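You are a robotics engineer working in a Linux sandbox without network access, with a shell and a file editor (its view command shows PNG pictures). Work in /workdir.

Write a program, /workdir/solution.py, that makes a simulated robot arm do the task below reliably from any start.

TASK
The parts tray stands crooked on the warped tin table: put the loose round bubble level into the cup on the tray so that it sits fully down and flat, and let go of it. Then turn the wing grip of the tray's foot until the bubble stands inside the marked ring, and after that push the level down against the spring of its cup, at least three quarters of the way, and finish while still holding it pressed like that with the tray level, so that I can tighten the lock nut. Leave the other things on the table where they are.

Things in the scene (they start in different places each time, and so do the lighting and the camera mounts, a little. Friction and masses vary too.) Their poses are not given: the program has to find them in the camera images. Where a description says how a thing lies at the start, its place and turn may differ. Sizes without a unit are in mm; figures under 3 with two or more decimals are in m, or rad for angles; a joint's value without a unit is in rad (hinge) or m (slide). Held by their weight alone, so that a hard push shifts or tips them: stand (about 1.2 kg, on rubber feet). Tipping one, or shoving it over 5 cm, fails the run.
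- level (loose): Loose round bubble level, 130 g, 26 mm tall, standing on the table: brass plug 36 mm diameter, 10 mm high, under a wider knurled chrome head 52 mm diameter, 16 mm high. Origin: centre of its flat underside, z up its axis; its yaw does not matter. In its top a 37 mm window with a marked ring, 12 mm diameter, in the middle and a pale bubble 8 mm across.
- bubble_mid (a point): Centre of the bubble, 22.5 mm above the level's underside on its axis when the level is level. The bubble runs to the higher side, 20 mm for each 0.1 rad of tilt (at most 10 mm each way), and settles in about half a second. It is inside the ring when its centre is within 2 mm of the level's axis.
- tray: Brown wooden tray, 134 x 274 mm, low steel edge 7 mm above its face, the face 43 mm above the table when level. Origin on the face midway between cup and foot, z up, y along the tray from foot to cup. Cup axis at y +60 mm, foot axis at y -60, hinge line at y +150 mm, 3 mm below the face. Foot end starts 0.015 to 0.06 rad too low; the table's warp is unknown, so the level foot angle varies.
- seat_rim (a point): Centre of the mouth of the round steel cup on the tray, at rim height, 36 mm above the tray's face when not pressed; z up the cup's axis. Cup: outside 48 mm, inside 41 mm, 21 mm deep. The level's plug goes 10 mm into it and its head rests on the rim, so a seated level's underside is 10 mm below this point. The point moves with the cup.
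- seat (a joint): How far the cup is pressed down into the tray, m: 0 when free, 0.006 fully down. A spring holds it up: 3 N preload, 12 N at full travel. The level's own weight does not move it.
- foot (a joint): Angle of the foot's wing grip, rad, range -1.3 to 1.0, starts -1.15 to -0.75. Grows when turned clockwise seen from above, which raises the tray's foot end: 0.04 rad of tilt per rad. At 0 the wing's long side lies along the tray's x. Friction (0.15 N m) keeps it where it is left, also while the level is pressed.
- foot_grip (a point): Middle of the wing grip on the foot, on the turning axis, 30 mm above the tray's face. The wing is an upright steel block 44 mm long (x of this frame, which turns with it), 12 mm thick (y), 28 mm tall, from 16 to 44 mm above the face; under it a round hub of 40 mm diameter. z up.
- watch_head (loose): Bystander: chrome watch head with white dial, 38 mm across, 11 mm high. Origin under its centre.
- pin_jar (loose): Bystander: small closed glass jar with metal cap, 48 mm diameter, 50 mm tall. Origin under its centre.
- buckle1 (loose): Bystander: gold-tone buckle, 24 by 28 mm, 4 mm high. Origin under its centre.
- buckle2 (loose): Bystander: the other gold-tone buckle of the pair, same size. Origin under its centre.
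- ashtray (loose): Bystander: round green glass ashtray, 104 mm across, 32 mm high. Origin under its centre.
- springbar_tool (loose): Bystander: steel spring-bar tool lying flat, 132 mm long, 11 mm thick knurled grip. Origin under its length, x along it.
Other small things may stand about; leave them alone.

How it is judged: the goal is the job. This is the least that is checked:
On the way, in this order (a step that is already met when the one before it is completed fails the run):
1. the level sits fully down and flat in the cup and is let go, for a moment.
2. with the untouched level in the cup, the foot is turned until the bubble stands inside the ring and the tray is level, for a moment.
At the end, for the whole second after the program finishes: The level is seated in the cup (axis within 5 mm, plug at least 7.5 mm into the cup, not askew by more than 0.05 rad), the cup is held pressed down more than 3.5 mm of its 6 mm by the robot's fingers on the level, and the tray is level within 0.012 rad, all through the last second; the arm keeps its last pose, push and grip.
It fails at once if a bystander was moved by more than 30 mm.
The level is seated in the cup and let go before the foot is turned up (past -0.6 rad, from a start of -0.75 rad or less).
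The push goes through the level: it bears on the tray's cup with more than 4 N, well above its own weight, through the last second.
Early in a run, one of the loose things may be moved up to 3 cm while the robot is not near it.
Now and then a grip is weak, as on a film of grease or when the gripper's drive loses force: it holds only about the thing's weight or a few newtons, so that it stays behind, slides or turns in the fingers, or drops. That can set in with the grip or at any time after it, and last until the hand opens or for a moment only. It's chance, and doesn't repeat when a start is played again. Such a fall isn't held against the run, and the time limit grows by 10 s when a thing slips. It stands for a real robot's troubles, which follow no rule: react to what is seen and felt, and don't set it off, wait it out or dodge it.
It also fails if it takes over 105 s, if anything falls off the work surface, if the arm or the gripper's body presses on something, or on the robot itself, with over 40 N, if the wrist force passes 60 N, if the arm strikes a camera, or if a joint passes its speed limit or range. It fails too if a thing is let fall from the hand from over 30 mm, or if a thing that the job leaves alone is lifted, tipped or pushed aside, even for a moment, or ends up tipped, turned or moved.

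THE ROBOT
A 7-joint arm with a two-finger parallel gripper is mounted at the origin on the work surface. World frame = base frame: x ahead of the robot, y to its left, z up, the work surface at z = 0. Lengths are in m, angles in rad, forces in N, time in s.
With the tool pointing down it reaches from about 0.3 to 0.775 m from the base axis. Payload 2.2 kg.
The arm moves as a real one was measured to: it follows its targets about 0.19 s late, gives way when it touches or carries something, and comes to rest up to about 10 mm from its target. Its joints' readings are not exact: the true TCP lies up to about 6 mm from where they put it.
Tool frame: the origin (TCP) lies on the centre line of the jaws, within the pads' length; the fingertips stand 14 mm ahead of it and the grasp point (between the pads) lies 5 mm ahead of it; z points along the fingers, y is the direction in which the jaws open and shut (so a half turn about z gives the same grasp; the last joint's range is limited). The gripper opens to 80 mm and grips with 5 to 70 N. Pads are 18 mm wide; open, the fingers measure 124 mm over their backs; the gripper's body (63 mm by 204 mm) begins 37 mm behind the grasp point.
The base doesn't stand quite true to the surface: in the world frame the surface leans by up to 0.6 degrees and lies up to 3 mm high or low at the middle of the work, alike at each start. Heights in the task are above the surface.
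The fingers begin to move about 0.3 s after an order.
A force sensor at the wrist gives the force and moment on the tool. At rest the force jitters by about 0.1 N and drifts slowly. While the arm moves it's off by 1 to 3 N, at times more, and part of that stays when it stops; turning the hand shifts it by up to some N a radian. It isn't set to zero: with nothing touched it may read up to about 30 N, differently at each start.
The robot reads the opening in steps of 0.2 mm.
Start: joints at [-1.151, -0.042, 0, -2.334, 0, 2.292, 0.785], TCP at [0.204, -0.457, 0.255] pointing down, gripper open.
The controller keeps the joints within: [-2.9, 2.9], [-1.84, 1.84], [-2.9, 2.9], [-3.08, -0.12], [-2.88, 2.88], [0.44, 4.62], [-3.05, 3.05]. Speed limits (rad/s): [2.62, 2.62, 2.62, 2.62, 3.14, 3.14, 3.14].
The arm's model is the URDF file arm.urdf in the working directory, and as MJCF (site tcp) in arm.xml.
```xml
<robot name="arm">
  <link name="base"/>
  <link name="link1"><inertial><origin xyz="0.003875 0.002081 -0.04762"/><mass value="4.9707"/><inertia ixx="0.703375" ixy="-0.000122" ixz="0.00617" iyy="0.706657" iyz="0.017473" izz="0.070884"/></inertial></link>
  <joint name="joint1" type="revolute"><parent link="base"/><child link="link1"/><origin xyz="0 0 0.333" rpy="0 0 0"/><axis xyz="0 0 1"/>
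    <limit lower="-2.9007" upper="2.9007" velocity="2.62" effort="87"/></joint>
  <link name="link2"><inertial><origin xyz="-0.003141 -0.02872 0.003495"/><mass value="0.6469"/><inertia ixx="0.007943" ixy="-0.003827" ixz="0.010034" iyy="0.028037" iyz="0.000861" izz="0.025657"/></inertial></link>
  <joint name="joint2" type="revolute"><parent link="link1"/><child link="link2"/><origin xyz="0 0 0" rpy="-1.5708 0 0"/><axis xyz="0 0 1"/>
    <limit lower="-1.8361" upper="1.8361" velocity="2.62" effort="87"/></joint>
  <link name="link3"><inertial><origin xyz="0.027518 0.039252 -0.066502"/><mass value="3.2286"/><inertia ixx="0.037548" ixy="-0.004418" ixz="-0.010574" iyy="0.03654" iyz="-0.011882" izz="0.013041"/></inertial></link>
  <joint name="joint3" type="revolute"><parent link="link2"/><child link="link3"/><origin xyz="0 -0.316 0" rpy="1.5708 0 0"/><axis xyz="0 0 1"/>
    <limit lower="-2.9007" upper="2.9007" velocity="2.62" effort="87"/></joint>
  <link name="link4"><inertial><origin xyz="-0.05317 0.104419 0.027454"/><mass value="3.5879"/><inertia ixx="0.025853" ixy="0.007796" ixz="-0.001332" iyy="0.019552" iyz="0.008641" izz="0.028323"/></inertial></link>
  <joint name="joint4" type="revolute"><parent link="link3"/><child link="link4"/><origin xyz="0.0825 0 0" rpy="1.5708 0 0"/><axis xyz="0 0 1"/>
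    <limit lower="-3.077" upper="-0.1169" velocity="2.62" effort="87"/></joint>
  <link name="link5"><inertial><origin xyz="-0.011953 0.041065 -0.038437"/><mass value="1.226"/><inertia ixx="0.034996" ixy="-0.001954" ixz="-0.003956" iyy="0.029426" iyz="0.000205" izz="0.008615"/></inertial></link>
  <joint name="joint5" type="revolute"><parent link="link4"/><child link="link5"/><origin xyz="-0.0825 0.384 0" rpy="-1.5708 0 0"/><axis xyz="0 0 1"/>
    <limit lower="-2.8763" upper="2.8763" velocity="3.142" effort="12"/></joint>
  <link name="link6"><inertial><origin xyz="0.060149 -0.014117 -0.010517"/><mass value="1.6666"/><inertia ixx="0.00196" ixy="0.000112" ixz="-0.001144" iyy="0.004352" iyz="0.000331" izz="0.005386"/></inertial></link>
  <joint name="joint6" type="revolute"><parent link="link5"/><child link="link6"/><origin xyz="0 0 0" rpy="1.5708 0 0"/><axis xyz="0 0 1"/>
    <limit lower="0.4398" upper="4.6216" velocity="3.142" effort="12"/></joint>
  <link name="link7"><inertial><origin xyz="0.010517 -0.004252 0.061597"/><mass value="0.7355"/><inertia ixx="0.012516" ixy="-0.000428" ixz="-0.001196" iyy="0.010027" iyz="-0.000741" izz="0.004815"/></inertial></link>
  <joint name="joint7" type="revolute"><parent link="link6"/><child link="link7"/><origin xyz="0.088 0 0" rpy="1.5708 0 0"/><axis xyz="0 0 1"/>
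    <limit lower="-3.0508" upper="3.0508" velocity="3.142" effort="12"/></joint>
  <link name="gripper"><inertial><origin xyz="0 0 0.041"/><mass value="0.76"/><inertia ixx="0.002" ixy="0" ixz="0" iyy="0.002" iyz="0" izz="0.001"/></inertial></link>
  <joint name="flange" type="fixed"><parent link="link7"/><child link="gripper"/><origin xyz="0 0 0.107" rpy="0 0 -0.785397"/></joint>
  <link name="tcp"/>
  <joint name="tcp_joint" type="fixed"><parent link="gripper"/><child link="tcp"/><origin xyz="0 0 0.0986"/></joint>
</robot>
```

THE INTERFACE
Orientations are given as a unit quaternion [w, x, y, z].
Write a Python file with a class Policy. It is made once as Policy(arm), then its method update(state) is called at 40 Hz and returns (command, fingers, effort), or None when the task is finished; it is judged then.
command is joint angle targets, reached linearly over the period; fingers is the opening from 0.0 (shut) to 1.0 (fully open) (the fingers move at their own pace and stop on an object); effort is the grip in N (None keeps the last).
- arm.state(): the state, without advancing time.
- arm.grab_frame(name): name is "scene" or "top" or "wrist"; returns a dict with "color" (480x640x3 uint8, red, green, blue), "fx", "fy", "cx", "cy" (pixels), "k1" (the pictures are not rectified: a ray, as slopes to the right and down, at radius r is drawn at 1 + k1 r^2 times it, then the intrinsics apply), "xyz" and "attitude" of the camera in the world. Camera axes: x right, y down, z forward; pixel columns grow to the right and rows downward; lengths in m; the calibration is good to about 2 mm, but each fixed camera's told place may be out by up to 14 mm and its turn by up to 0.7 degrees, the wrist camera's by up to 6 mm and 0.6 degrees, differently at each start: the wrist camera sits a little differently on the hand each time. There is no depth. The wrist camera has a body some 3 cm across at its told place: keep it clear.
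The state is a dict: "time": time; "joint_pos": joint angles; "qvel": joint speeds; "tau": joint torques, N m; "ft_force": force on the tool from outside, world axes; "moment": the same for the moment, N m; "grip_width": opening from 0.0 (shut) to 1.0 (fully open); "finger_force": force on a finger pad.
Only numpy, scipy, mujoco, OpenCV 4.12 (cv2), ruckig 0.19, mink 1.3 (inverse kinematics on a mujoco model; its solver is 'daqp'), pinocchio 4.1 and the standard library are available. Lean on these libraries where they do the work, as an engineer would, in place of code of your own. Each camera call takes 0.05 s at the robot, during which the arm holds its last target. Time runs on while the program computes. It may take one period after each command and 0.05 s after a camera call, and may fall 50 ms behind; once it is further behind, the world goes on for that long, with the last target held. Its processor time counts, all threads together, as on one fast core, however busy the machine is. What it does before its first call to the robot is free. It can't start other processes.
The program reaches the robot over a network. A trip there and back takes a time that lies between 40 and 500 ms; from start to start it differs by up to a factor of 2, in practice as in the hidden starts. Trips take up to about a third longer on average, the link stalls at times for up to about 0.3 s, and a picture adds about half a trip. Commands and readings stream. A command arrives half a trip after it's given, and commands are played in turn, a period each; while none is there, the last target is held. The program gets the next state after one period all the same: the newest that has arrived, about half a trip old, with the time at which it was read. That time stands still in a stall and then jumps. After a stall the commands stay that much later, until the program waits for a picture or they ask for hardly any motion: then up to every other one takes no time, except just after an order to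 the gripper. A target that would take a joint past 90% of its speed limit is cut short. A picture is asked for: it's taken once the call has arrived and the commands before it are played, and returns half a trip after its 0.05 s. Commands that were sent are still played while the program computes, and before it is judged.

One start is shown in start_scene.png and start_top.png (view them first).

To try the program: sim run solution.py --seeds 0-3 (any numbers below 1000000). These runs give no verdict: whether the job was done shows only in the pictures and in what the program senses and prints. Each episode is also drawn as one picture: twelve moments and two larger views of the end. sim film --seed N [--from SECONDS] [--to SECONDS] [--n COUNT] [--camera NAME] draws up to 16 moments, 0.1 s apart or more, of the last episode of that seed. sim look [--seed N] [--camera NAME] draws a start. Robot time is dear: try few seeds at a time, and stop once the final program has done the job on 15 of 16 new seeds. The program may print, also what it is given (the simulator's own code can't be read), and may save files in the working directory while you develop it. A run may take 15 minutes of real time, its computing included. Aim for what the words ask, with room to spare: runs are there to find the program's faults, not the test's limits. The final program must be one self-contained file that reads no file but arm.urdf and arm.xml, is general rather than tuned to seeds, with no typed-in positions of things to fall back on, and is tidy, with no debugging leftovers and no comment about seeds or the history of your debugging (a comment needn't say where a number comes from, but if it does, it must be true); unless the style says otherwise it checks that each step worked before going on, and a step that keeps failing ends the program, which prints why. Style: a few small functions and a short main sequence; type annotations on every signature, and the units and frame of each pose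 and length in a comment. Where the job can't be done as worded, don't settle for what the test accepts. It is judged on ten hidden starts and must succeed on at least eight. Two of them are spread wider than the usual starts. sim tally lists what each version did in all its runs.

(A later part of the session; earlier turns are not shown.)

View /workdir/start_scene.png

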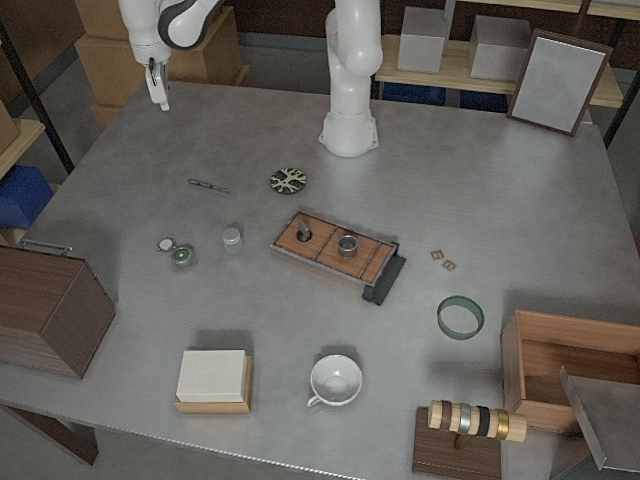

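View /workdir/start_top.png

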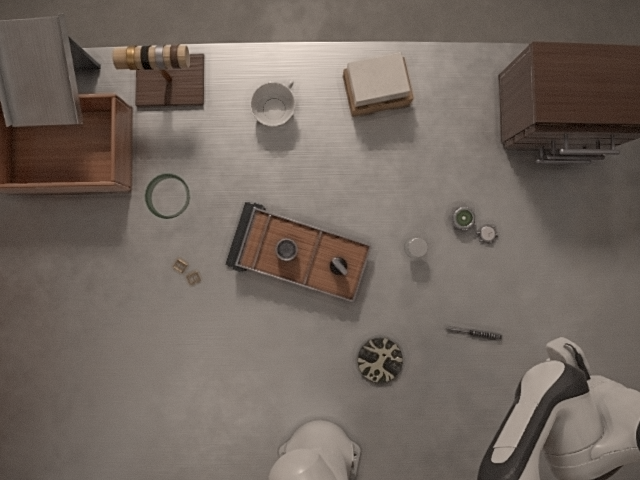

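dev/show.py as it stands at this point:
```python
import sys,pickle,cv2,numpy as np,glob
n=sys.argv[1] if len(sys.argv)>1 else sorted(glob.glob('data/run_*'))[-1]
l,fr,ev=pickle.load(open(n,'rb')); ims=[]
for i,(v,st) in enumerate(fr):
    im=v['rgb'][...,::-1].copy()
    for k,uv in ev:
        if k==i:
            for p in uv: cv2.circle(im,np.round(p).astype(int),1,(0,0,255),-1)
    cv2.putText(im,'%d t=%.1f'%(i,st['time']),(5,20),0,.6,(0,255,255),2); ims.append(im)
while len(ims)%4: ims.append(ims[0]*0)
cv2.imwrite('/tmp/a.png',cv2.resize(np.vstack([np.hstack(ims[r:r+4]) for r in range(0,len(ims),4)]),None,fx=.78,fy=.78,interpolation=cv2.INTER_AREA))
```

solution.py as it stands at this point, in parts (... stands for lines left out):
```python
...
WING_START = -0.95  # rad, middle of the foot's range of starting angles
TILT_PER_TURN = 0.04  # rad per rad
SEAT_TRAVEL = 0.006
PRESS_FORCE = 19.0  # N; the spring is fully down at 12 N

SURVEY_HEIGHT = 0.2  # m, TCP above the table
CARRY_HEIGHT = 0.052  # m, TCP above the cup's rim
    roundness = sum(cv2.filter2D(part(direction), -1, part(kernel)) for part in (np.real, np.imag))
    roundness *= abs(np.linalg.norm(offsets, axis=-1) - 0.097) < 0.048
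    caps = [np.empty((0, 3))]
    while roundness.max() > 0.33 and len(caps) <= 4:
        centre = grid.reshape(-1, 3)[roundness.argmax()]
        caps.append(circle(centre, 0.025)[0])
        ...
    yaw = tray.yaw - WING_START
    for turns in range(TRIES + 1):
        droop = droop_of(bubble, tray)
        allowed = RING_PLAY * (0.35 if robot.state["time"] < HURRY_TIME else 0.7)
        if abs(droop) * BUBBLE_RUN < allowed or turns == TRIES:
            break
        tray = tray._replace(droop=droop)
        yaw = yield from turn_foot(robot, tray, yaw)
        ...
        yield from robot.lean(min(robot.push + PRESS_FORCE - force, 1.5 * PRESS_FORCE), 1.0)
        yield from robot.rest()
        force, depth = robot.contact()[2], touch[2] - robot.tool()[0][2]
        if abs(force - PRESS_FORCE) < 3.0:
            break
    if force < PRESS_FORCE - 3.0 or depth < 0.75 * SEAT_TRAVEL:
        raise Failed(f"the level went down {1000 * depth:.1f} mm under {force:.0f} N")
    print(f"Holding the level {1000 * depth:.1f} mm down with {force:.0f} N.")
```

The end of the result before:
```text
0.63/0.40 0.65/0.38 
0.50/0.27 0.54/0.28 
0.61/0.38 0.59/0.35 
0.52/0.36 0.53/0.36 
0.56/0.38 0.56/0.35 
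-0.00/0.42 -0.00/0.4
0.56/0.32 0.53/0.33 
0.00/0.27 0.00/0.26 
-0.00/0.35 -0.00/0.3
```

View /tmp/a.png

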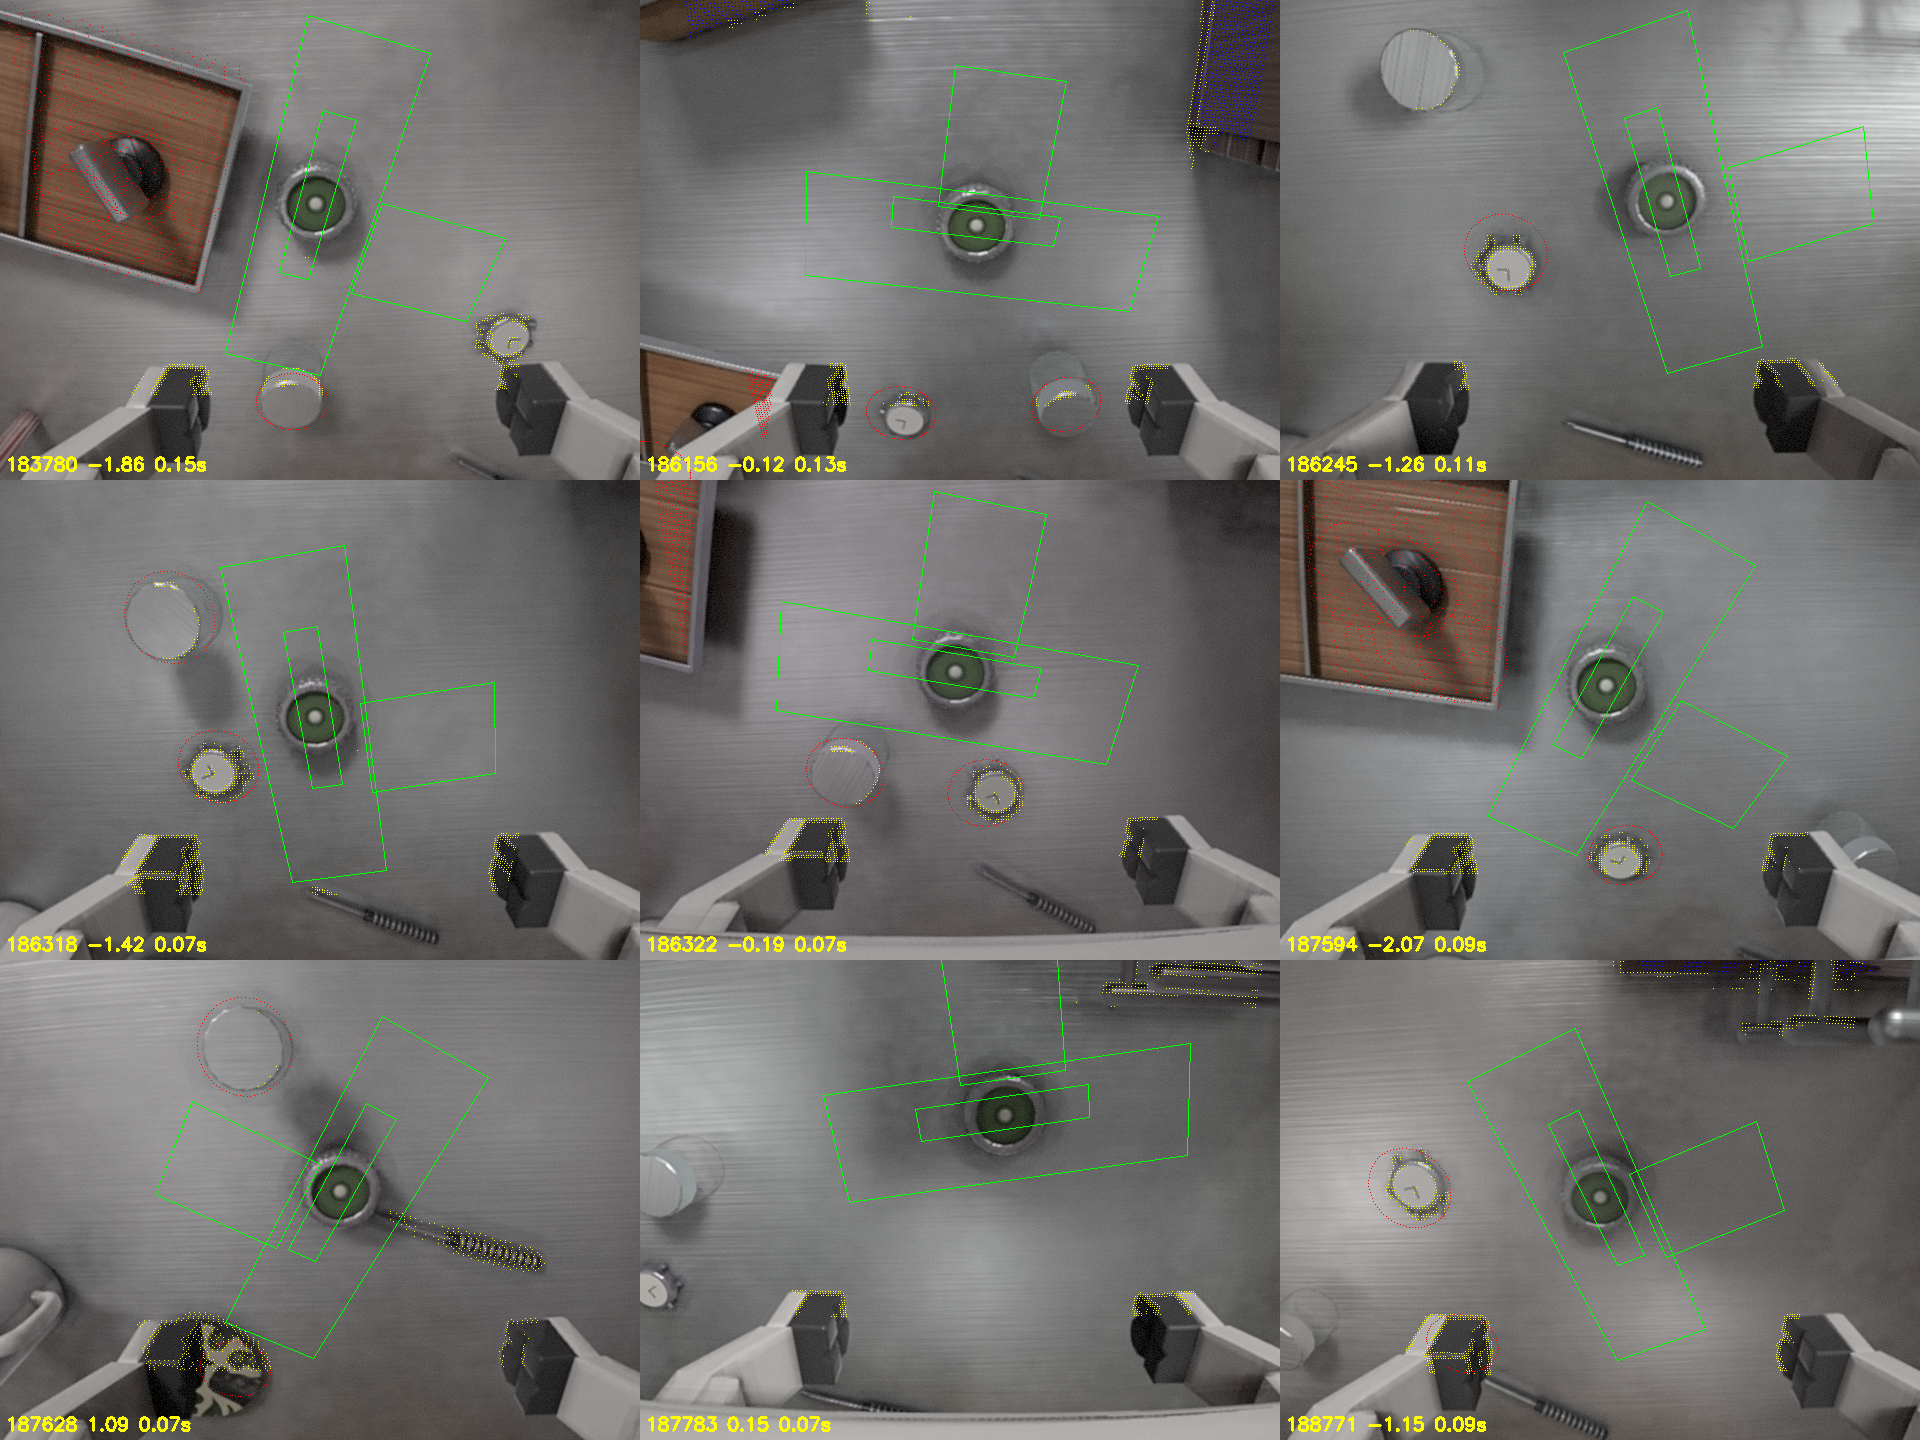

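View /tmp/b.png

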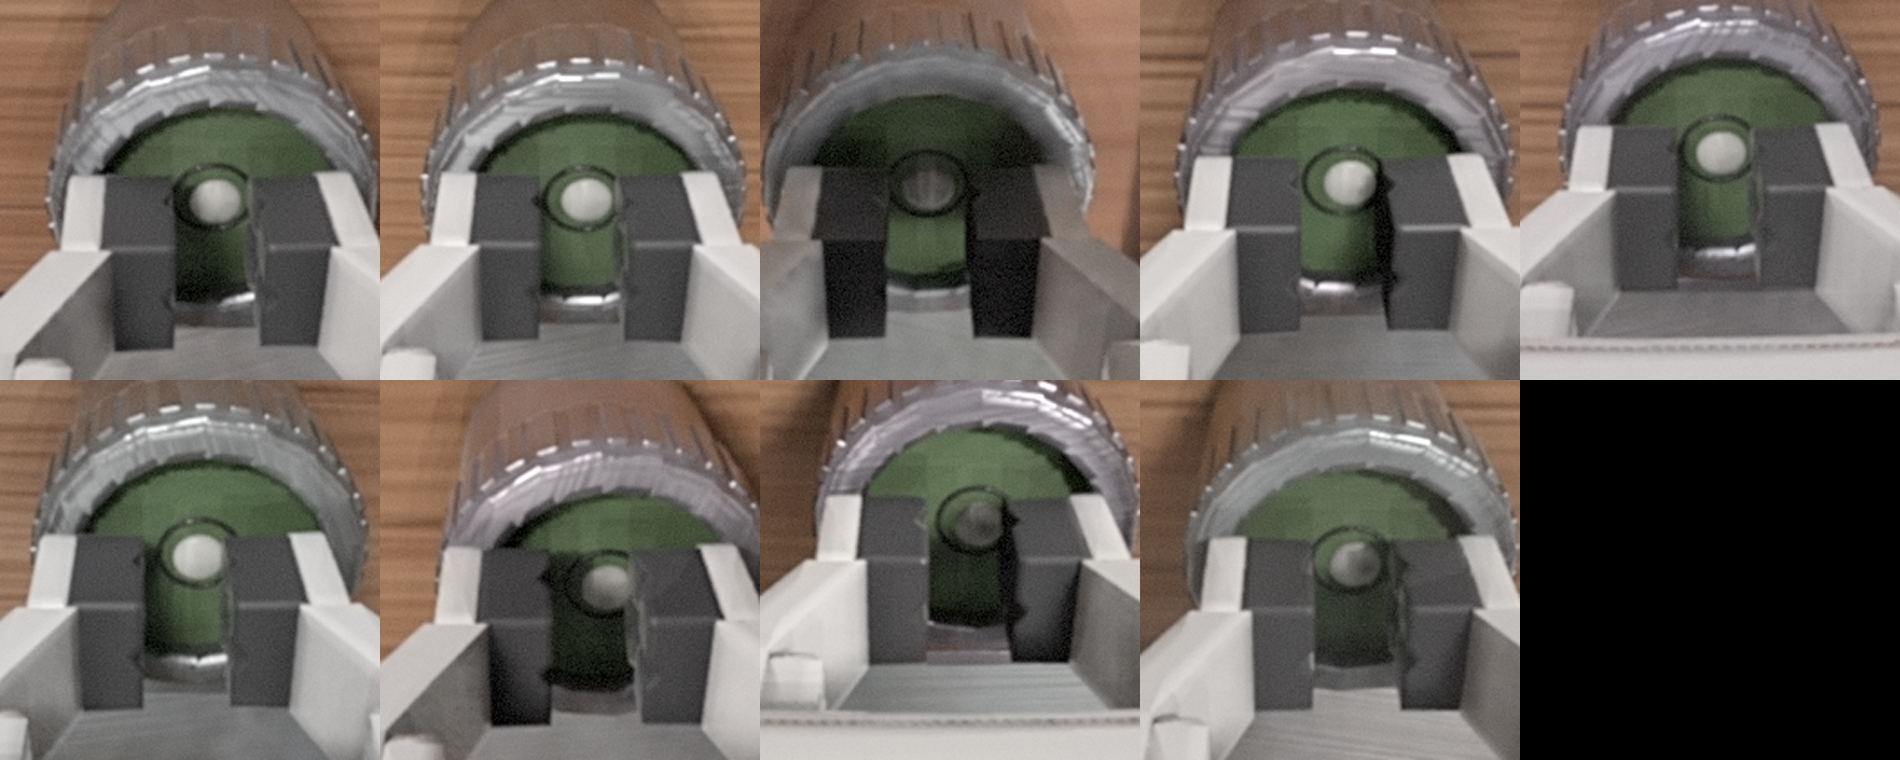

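```bash
cd /workdir; python - <<'E'
exec(open('dev/ed.py').read())
rep("roundness.max() > 0.33 ","roundness.max() > 0.4 ")
rep('''        allowed = RING_PLAY * (0.35 if robot.state["time"] < HURRY_TIME else 0.7)
        if abs(droop) * BUBBLE_RUN < allowed or turns == TRIES:
''','''        allowed = RING_PLAY * (0.55 if robot.state["time"] < HURRY_TIME else 0.8)
        if max(abs(droop), abs(droop - PRESS_SAG)) * BUBBLE_RUN < allowed or turns == TRIES:
''')
rep("PRESS_FORCE = 19.0  # N; the spring is fully down at 12 N\n","PRESS_FORCE = 17.0  # N; the spring is fully down at 12 N\nPRESS_SAG = 0.004  # rad by which the press lowers the cup's end\n")
rep("abs(force - PRESS_FORCE) < 3.0","abs(force - PRESS_FORCE) < 2.5")
rep("force < PRESS_FORCE - 3.0","force < PRESS_FORCE - 2.5")
save()
E
cat > dev/slip_tail.py <<'E'

_P2=Policy
class Policy(_P2):
    t0=None; done=False; lift=None
    def update(s,st):
        c=super().update(st); r=s.robot
        if c is None: return c
        if s.lift is None and r.push<-1: s.lift=st['time']
        if s.t0 is None and s.lift is not None and eval(WHEN,dict(r=r,st=st,t=st['time']-s.lift,np=np)): s.t0=st['time']; _say('FORCED DROP',r.pose)
        if s.t0 is not None and st['time']<s.t0+.5: return c[0],.058/.08,c[2]
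        return c
E
cat > dev/slip.sh <<'E'
cd /workdir; (cat solution.py dev/dbg_tail.py; echo "WHEN='$2'"; cat dev/slip_tail.py) > dev/dbg_s$1.py; sim run dev/dbg_s$1.py --seeds $1 | grep -v -e 'settle' -e 'grip ->' -e jar_caps
E
bash dev/slip.sh 10 't>1.4' ; python dev/show.py; cp /tmp/a.png /tmp/b.png; bash dev/slip.sh 11 'r.pose[1]>-0.02'; python dev/show.py
```

View /tmp/b.png

View /tmp/a.png

```text
seed 10: ran (83.63 s, 2.76 s of it while the program computed)
  peaks (forces smoothed over 0.04 s; joint_speed as a share of its limit): {'wrist_N': 5.62, 'joint_speed': 0.37}
  printed:
      0.2 find_tray T[619.8 126.5  79. ] yaw -0.27 droop 0.000 [0.805]
      0.2 spot_level [ 427.7 -275.3   22.3] [0.066]
      0.8 align [ 3.1 -5.3 -2.9] [0.82] trip 0.18
      4.1 find_tray T[622.3 123.4  79. ] yaw -0.21 droop 0.000 [0.817]
      4.1 measure_rim [622.4 121.5  76.5] [0.9]
      7.1 spot_level [ 433.7 -283.3   22.3] [0.09, 0.086, 0.075, 0.062, 0.05]
      7.1 measure_level L[ 433.3 -283.2   20.5] ax[-0. -0.] [1.0]
      7.1 clearest_yaw 0.021 []
      9.4 spot_level [ 431.3 -281.2   20.5] [0.092]
      9.4 measure_level L[ 433.6 -282.6   22.4] ax[-0. -0.] [0.99, 1.0]
     14.7 pick -> True tcp [ 439.  -286.7  130.5] err [ 5.4 -4.1  2. ] F [0.  0.4 0.1] w 50.5
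     14.9 FORCED DROP [ 0.4 -0.3  0.1  0. ]
     17.1 insert -> [ 486.9 -179.3  130.9] tcp [624.6 119.4 131.9] err [ 2.2 -2.1  3.4] F [-0.   0.4  0.3] w 0.5
     21.7 spot_level [ 452.9 -251.3   22.3] [0.085, 0.08, 0.07, 0.058, 0.047]
     21.7 measure_level L[ 452.2 -251.6   20.7] ax[-0. -0.] [1.0]
     21.7 clearest_yaw -0.008 []
     24.4 spot_level [ 450.2 -249.6   20.7] [0.094]
     24.4 measure_level L[ 451.4 -250.    22.9] ax[-0. -0.] [0.96, 1.0]
     29.1 pick -> True tcp [ 457.5 -252.1  129.8] err [ 6.2 -2.1  1.3] F [ 0.3  0.2 -0.2] w 50.5
     31.6 measure_level L[622.5 123.4 125.3] ax[-0. -0.] [0.57, 0.8, 0.92]
     31.6 measure_rim None [0.07]
     33.0 measure_level L[623.2 124.  129.3] ax[-0. -0.] [0.55, 0.79, 0.98]
     33.0 measure_rim None [0.11]
     34.2 measure_level L[623.4 124.  134.4] ax[-0. -0.] [0.62, 0.79, 0.97]
     34.2 measure_rim None [0.12]
     34.2 insert -> None tcp [624.7 123.7 139.7] err [2.3 2.3 1.2] F [0. 0. 0.] w 50.5
     40.6 lower_and_release -> True tcp [ 433.  -281.7   24.2] err [-0.3  1.5 -1. ] F [0.  0.3 1.1] w 72.1
     40.6 put_back -> [ 433.3 -283.2   -1.8] tcp [ 433.  -281.7   24.2] err [-0.3  1.5 -1. ] F [0.  0.3 1.1] w 72.1
     43.1 spot_level [ 433.3 -283.2   22.3] [0.09, 0.086, 0.075, 0.062, 0.051]
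     43.1 measure_level L[ 432.3 -283.4   21. ] ax[-0. -0.] [1.0]
     43.1 clearest_yaw 0.120 []
     45.7 spot_level [ 432.3 -283.4   21. ] [0.09]
     45.7 measure_level L[ 432.9 -282.6   22.7] ax[-0. -0.] [0.9, 1.0]
     49.8 pick -> True tcp [ 438.9 -285.5  129.3] err [ 6.  -2.8  0.8] F [-0.2 -0.4  0.3] w 50.5
     52.4 measure_level L[623.  123.3 125.7] ax[-0. -0.] [0.66, 0.81, 0.87]
     52.4 measure_rim None [0.1]
     53.6 measure_level L[624.2 123.7 130.3] ax[-0. -0.] [0.65, 0.8, 1.0]
     53.6 measure_rim None [0.21]
     54.8 measure_level L[624.1 123.8 135.1] ax[-0. -0.] [0.57, 0.82, 1.0]
     54.8 measure_rim None [0.11]
     54.8 insert -> None tcp [624.7 123.6 139.7] err [2.3 2.2 1.2] F [0. 0. 0.] w 50.5
     61.2 lower_and_release -> True tcp [ 432.9 -281.7   24.2] err [-0.4  1.5 -1. ] F [0.6 0.2 1.6] w 72.1
     61.2 put_back -> [ 433.3 -283.2   -1.8] tcp [ 432.9 -281.7   24.2] err [-0.4  1.5 -1. ] F [0.6 0.2 1.6] w 72.1
     63.6 spot_level [ 433.3 -283.2   22.3] [0.09, 0.086, 0.075, 0.062, 0.051]
     63.6 measure_level L[ 432.5 -283.2   20.9] ax[-0. -0.] [1.0]
     63.6 clearest_yaw 0.120 []
     66.2 spot_level [ 430.5 -281.2   20.9] [0.091]
     66.2 measure_level L[ 433.2 -282.5   23. ] ax[-0. -0.] [0.96, 0.99]
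     70.3 pick -> True tcp [ 439.2 -284.8  130.4] err [ 5.9 -2.3  1.9] F [ 0.1 -0.4 -0.1] w 50.5
     72.9 measure_level L[622.6 123.4 125.5] ax[-0. -0.] [0.69, 0.8, 0.84]
     72.9 measure_rim None [0.16]
     74.2 measure_level L[623.6 123.9 129.9] ax[-0. -0.] [0.66, 0.79, 1.0]
     74.2 measure_rim None [0.24]
     75.5 measure_level L[623.6 123.9 134.7] ax[-0. -0.] [0.68, 0.84, 0.99]
     75.5 measure_rim None [0.12]
     75.5 insert -> None tcp [624.7 123.7 139.7] err [2.3 2.2 1.2] F [0. 0. 0.] w 50.5
     81.9 lower_and_release -> True tcp [ 432.9 -281.7   24.2] err [-0.4  1.5 -1. ] F [ 0.2 -0.3  1. ] w 72.1
     81.9 put_back -> [ 433.3 -283.2   -1.8] tcp [ 432.9 -281.7   24.2] err [-0.4  1.5 -1. ] F [ 0.2 -0.3  1. ] w 72.1
    Stopped: the level could not be seated in the cup.
    data/run_17992192307.pkl
seed 10 drawn, picture: /workdir/pics/film_13_10.png
1 run
seed 11: ran (83.03 s, 1.62 s of it while the program computed)
  peaks (forces smoothed over 0.04 s; joint_speed as a share of its limit): {'wrist_N': 19.95, 'joint_speed': 0.57}
  printed:
      0.2 find_tray T[549.  116.4  79. ] yaw -0.34 droop 0.000 [0.814]
      0.2 spot_level [ 376.9 -239.1   22.3] [0.08]
      0.8 align [-3.4 -6.4 -2. ] [0.79] trip 0.20
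      4.3 find_tray T[566.7 115.2  79. ] yaw -0.30 droop 0.000 [0.832]
      4.3 measure_rim [565.8 113.9  77.5] [1.0]
      7.0 spot_level [ 402.9 -263.1   22.3] [0.086, 0.082, 0.072, 0.059, 0.048]
      7.0 measure_level L[ 400.6 -264.1   18.1] ax[-0.  0.] [1.0]
      7.0 clearest_yaw 0.417 []
     10.0 spot_level [ 396.6 -262.1   18.1] [0.085]
     10.0 measure_level L[ 400.9 -261.5   22.7] ax[-0.  0.] [0.96, 0.99]
     15.4 pick -> True tcp [ 407.1 -265.6  128.1] err [ 6.3 -4.1 -1.4] F [-0.2 -0.  -0.8] w 50.5
     16.4 FORCED DROP [ 0.5 -0.   0.1 -0.1]
     17.7 insert -> [558.  102.7 136.8] tcp [568.4 112.2 132.3] err [ 2.6 -1.6  2.8] F [-0.  -0.8 -0.4] w 31.7
     21.1 measure_level None [0.91]
     23.4 spot_level [540.   68.7  62.3] [0.057, 0.064, 0.067, 0.065, 0.056]
     23.4 measure_level L[541.   69.4  66.9] ax[ -2.6 290.4] [0.59, 1.0]
     23.4 clearest_yaw 1.028 []
     26.5 spot_level [539.   69.4  66.9] [0.085]
     26.5 measure_level L[539.4  70.7  65.2] ax[ 36.2 296.8] [0.35, 1.0, 1.0]
     31.3 pick -> True tcp [544.4  70.8 129.8] err [5.  0.1 0.3] F [ 0.3 -0.3  0. ] w 50.7
     33.7 measure_level L[568.7 114.1 128.4] ax[197.2  15.5] [0.39, 0.86, 0.99]
     33.7 measure_rim [566.  111.7  77.5] [0.85]
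     33.7 measure_bubble [-11.2   4.2   0. ] [0.576]
     33.7 insert -> None tcp [566.6 113.8 130.8] err [ 0.8 -0.   1.3] F [0. 0. 0.] w 50.7
     39.0 lower_and_release -> False tcp [ 401.8 -264.9   29.5] err [ 1.2 -0.8  6.7] F [-0.9  0.1  6.6] w 50.7
     39.0 put_back -> [ 400.6 -264.1   -4.2] tcp [ 401.8 -264.9   29.5] err [ 1.2 -0.8  6.7] F [-0.9  0.1  6.6] w 50.7
     43.0 spot_level [ 398.6 -270.1   22.3] [0.085, 0.082, 0.071, 0.059, 0.048]
     43.0 measure_level L[ 396.3 -271.4   17.9] ax[-0.  0.] [1.0]
     43.0 clearest_yaw 0.500 []
     46.3 spot_level [ 394.3 -269.4   17.9] [0.083]
     46.3 measure_level L[ 398.  -268.1   22.9] ax[-0.  0.] [0.96, 1.0]
     50.5 pick -> True tcp [ 404.  -271.7  128.2] err [ 6.  -3.5 -1.3] F [0.9 0.  0.6] w 50.5
     53.2 measure_level L[567.6 115.4 126. ] ax[-0.  0.] [0.71, 0.99]
     53.2 measure_rim [566.  111.9  77.5] [0.88]
     53.2 measure_bubble [-1.4 -1.   0. ] [0.831]
     58.3 lower_and_release -> True tcp [563.2 111.2  92. ] err [-1.8 -0.5 -2.1] F [0.2 0.3 1.1] w 72.1
     58.3 insert -> [566.  111.9  77.5] tcp [563.2 111.2  92. ] err [-1.8 -0.5 -2.1] F [0.2 0.3 1.1] w 72.1
     60.7 measure_level L[565.  113.3  89.8] ax[-0. -0.] [1.0, 0.91]
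     60.7 measure_bubble [3.  8.8 0. ] [0.72]
     63.0 measure_wing ([528.5  -1.5  79.9], 0.728) [0.383, 0.385]
     71.6 turn_foot -> -0.433 tcp [528.8  -2.3  84. ] err [ 0.3 -0.7 -0.7] F [-0.2 -0.6  0.4] w 56.0
     74.3 measure_level L[566.3 114.6  94.2] ax[-0.  0.] [1.0, 0.99]
     74.3 measure_bubble [0.6 0.8 0. ] [0.784]
    Holding the level 7.0 mm down with 19 N.
     81.2 press -> None tcp [566.6 116.1 104.8] err [ 0.2  1.5 -1. ] F [-0.2  0.4 18.8] w 12.1
    data/run_17992193861.pkl
seed 11 drawn, picture: /workdir/pics/film_14_11.png
1 run
```

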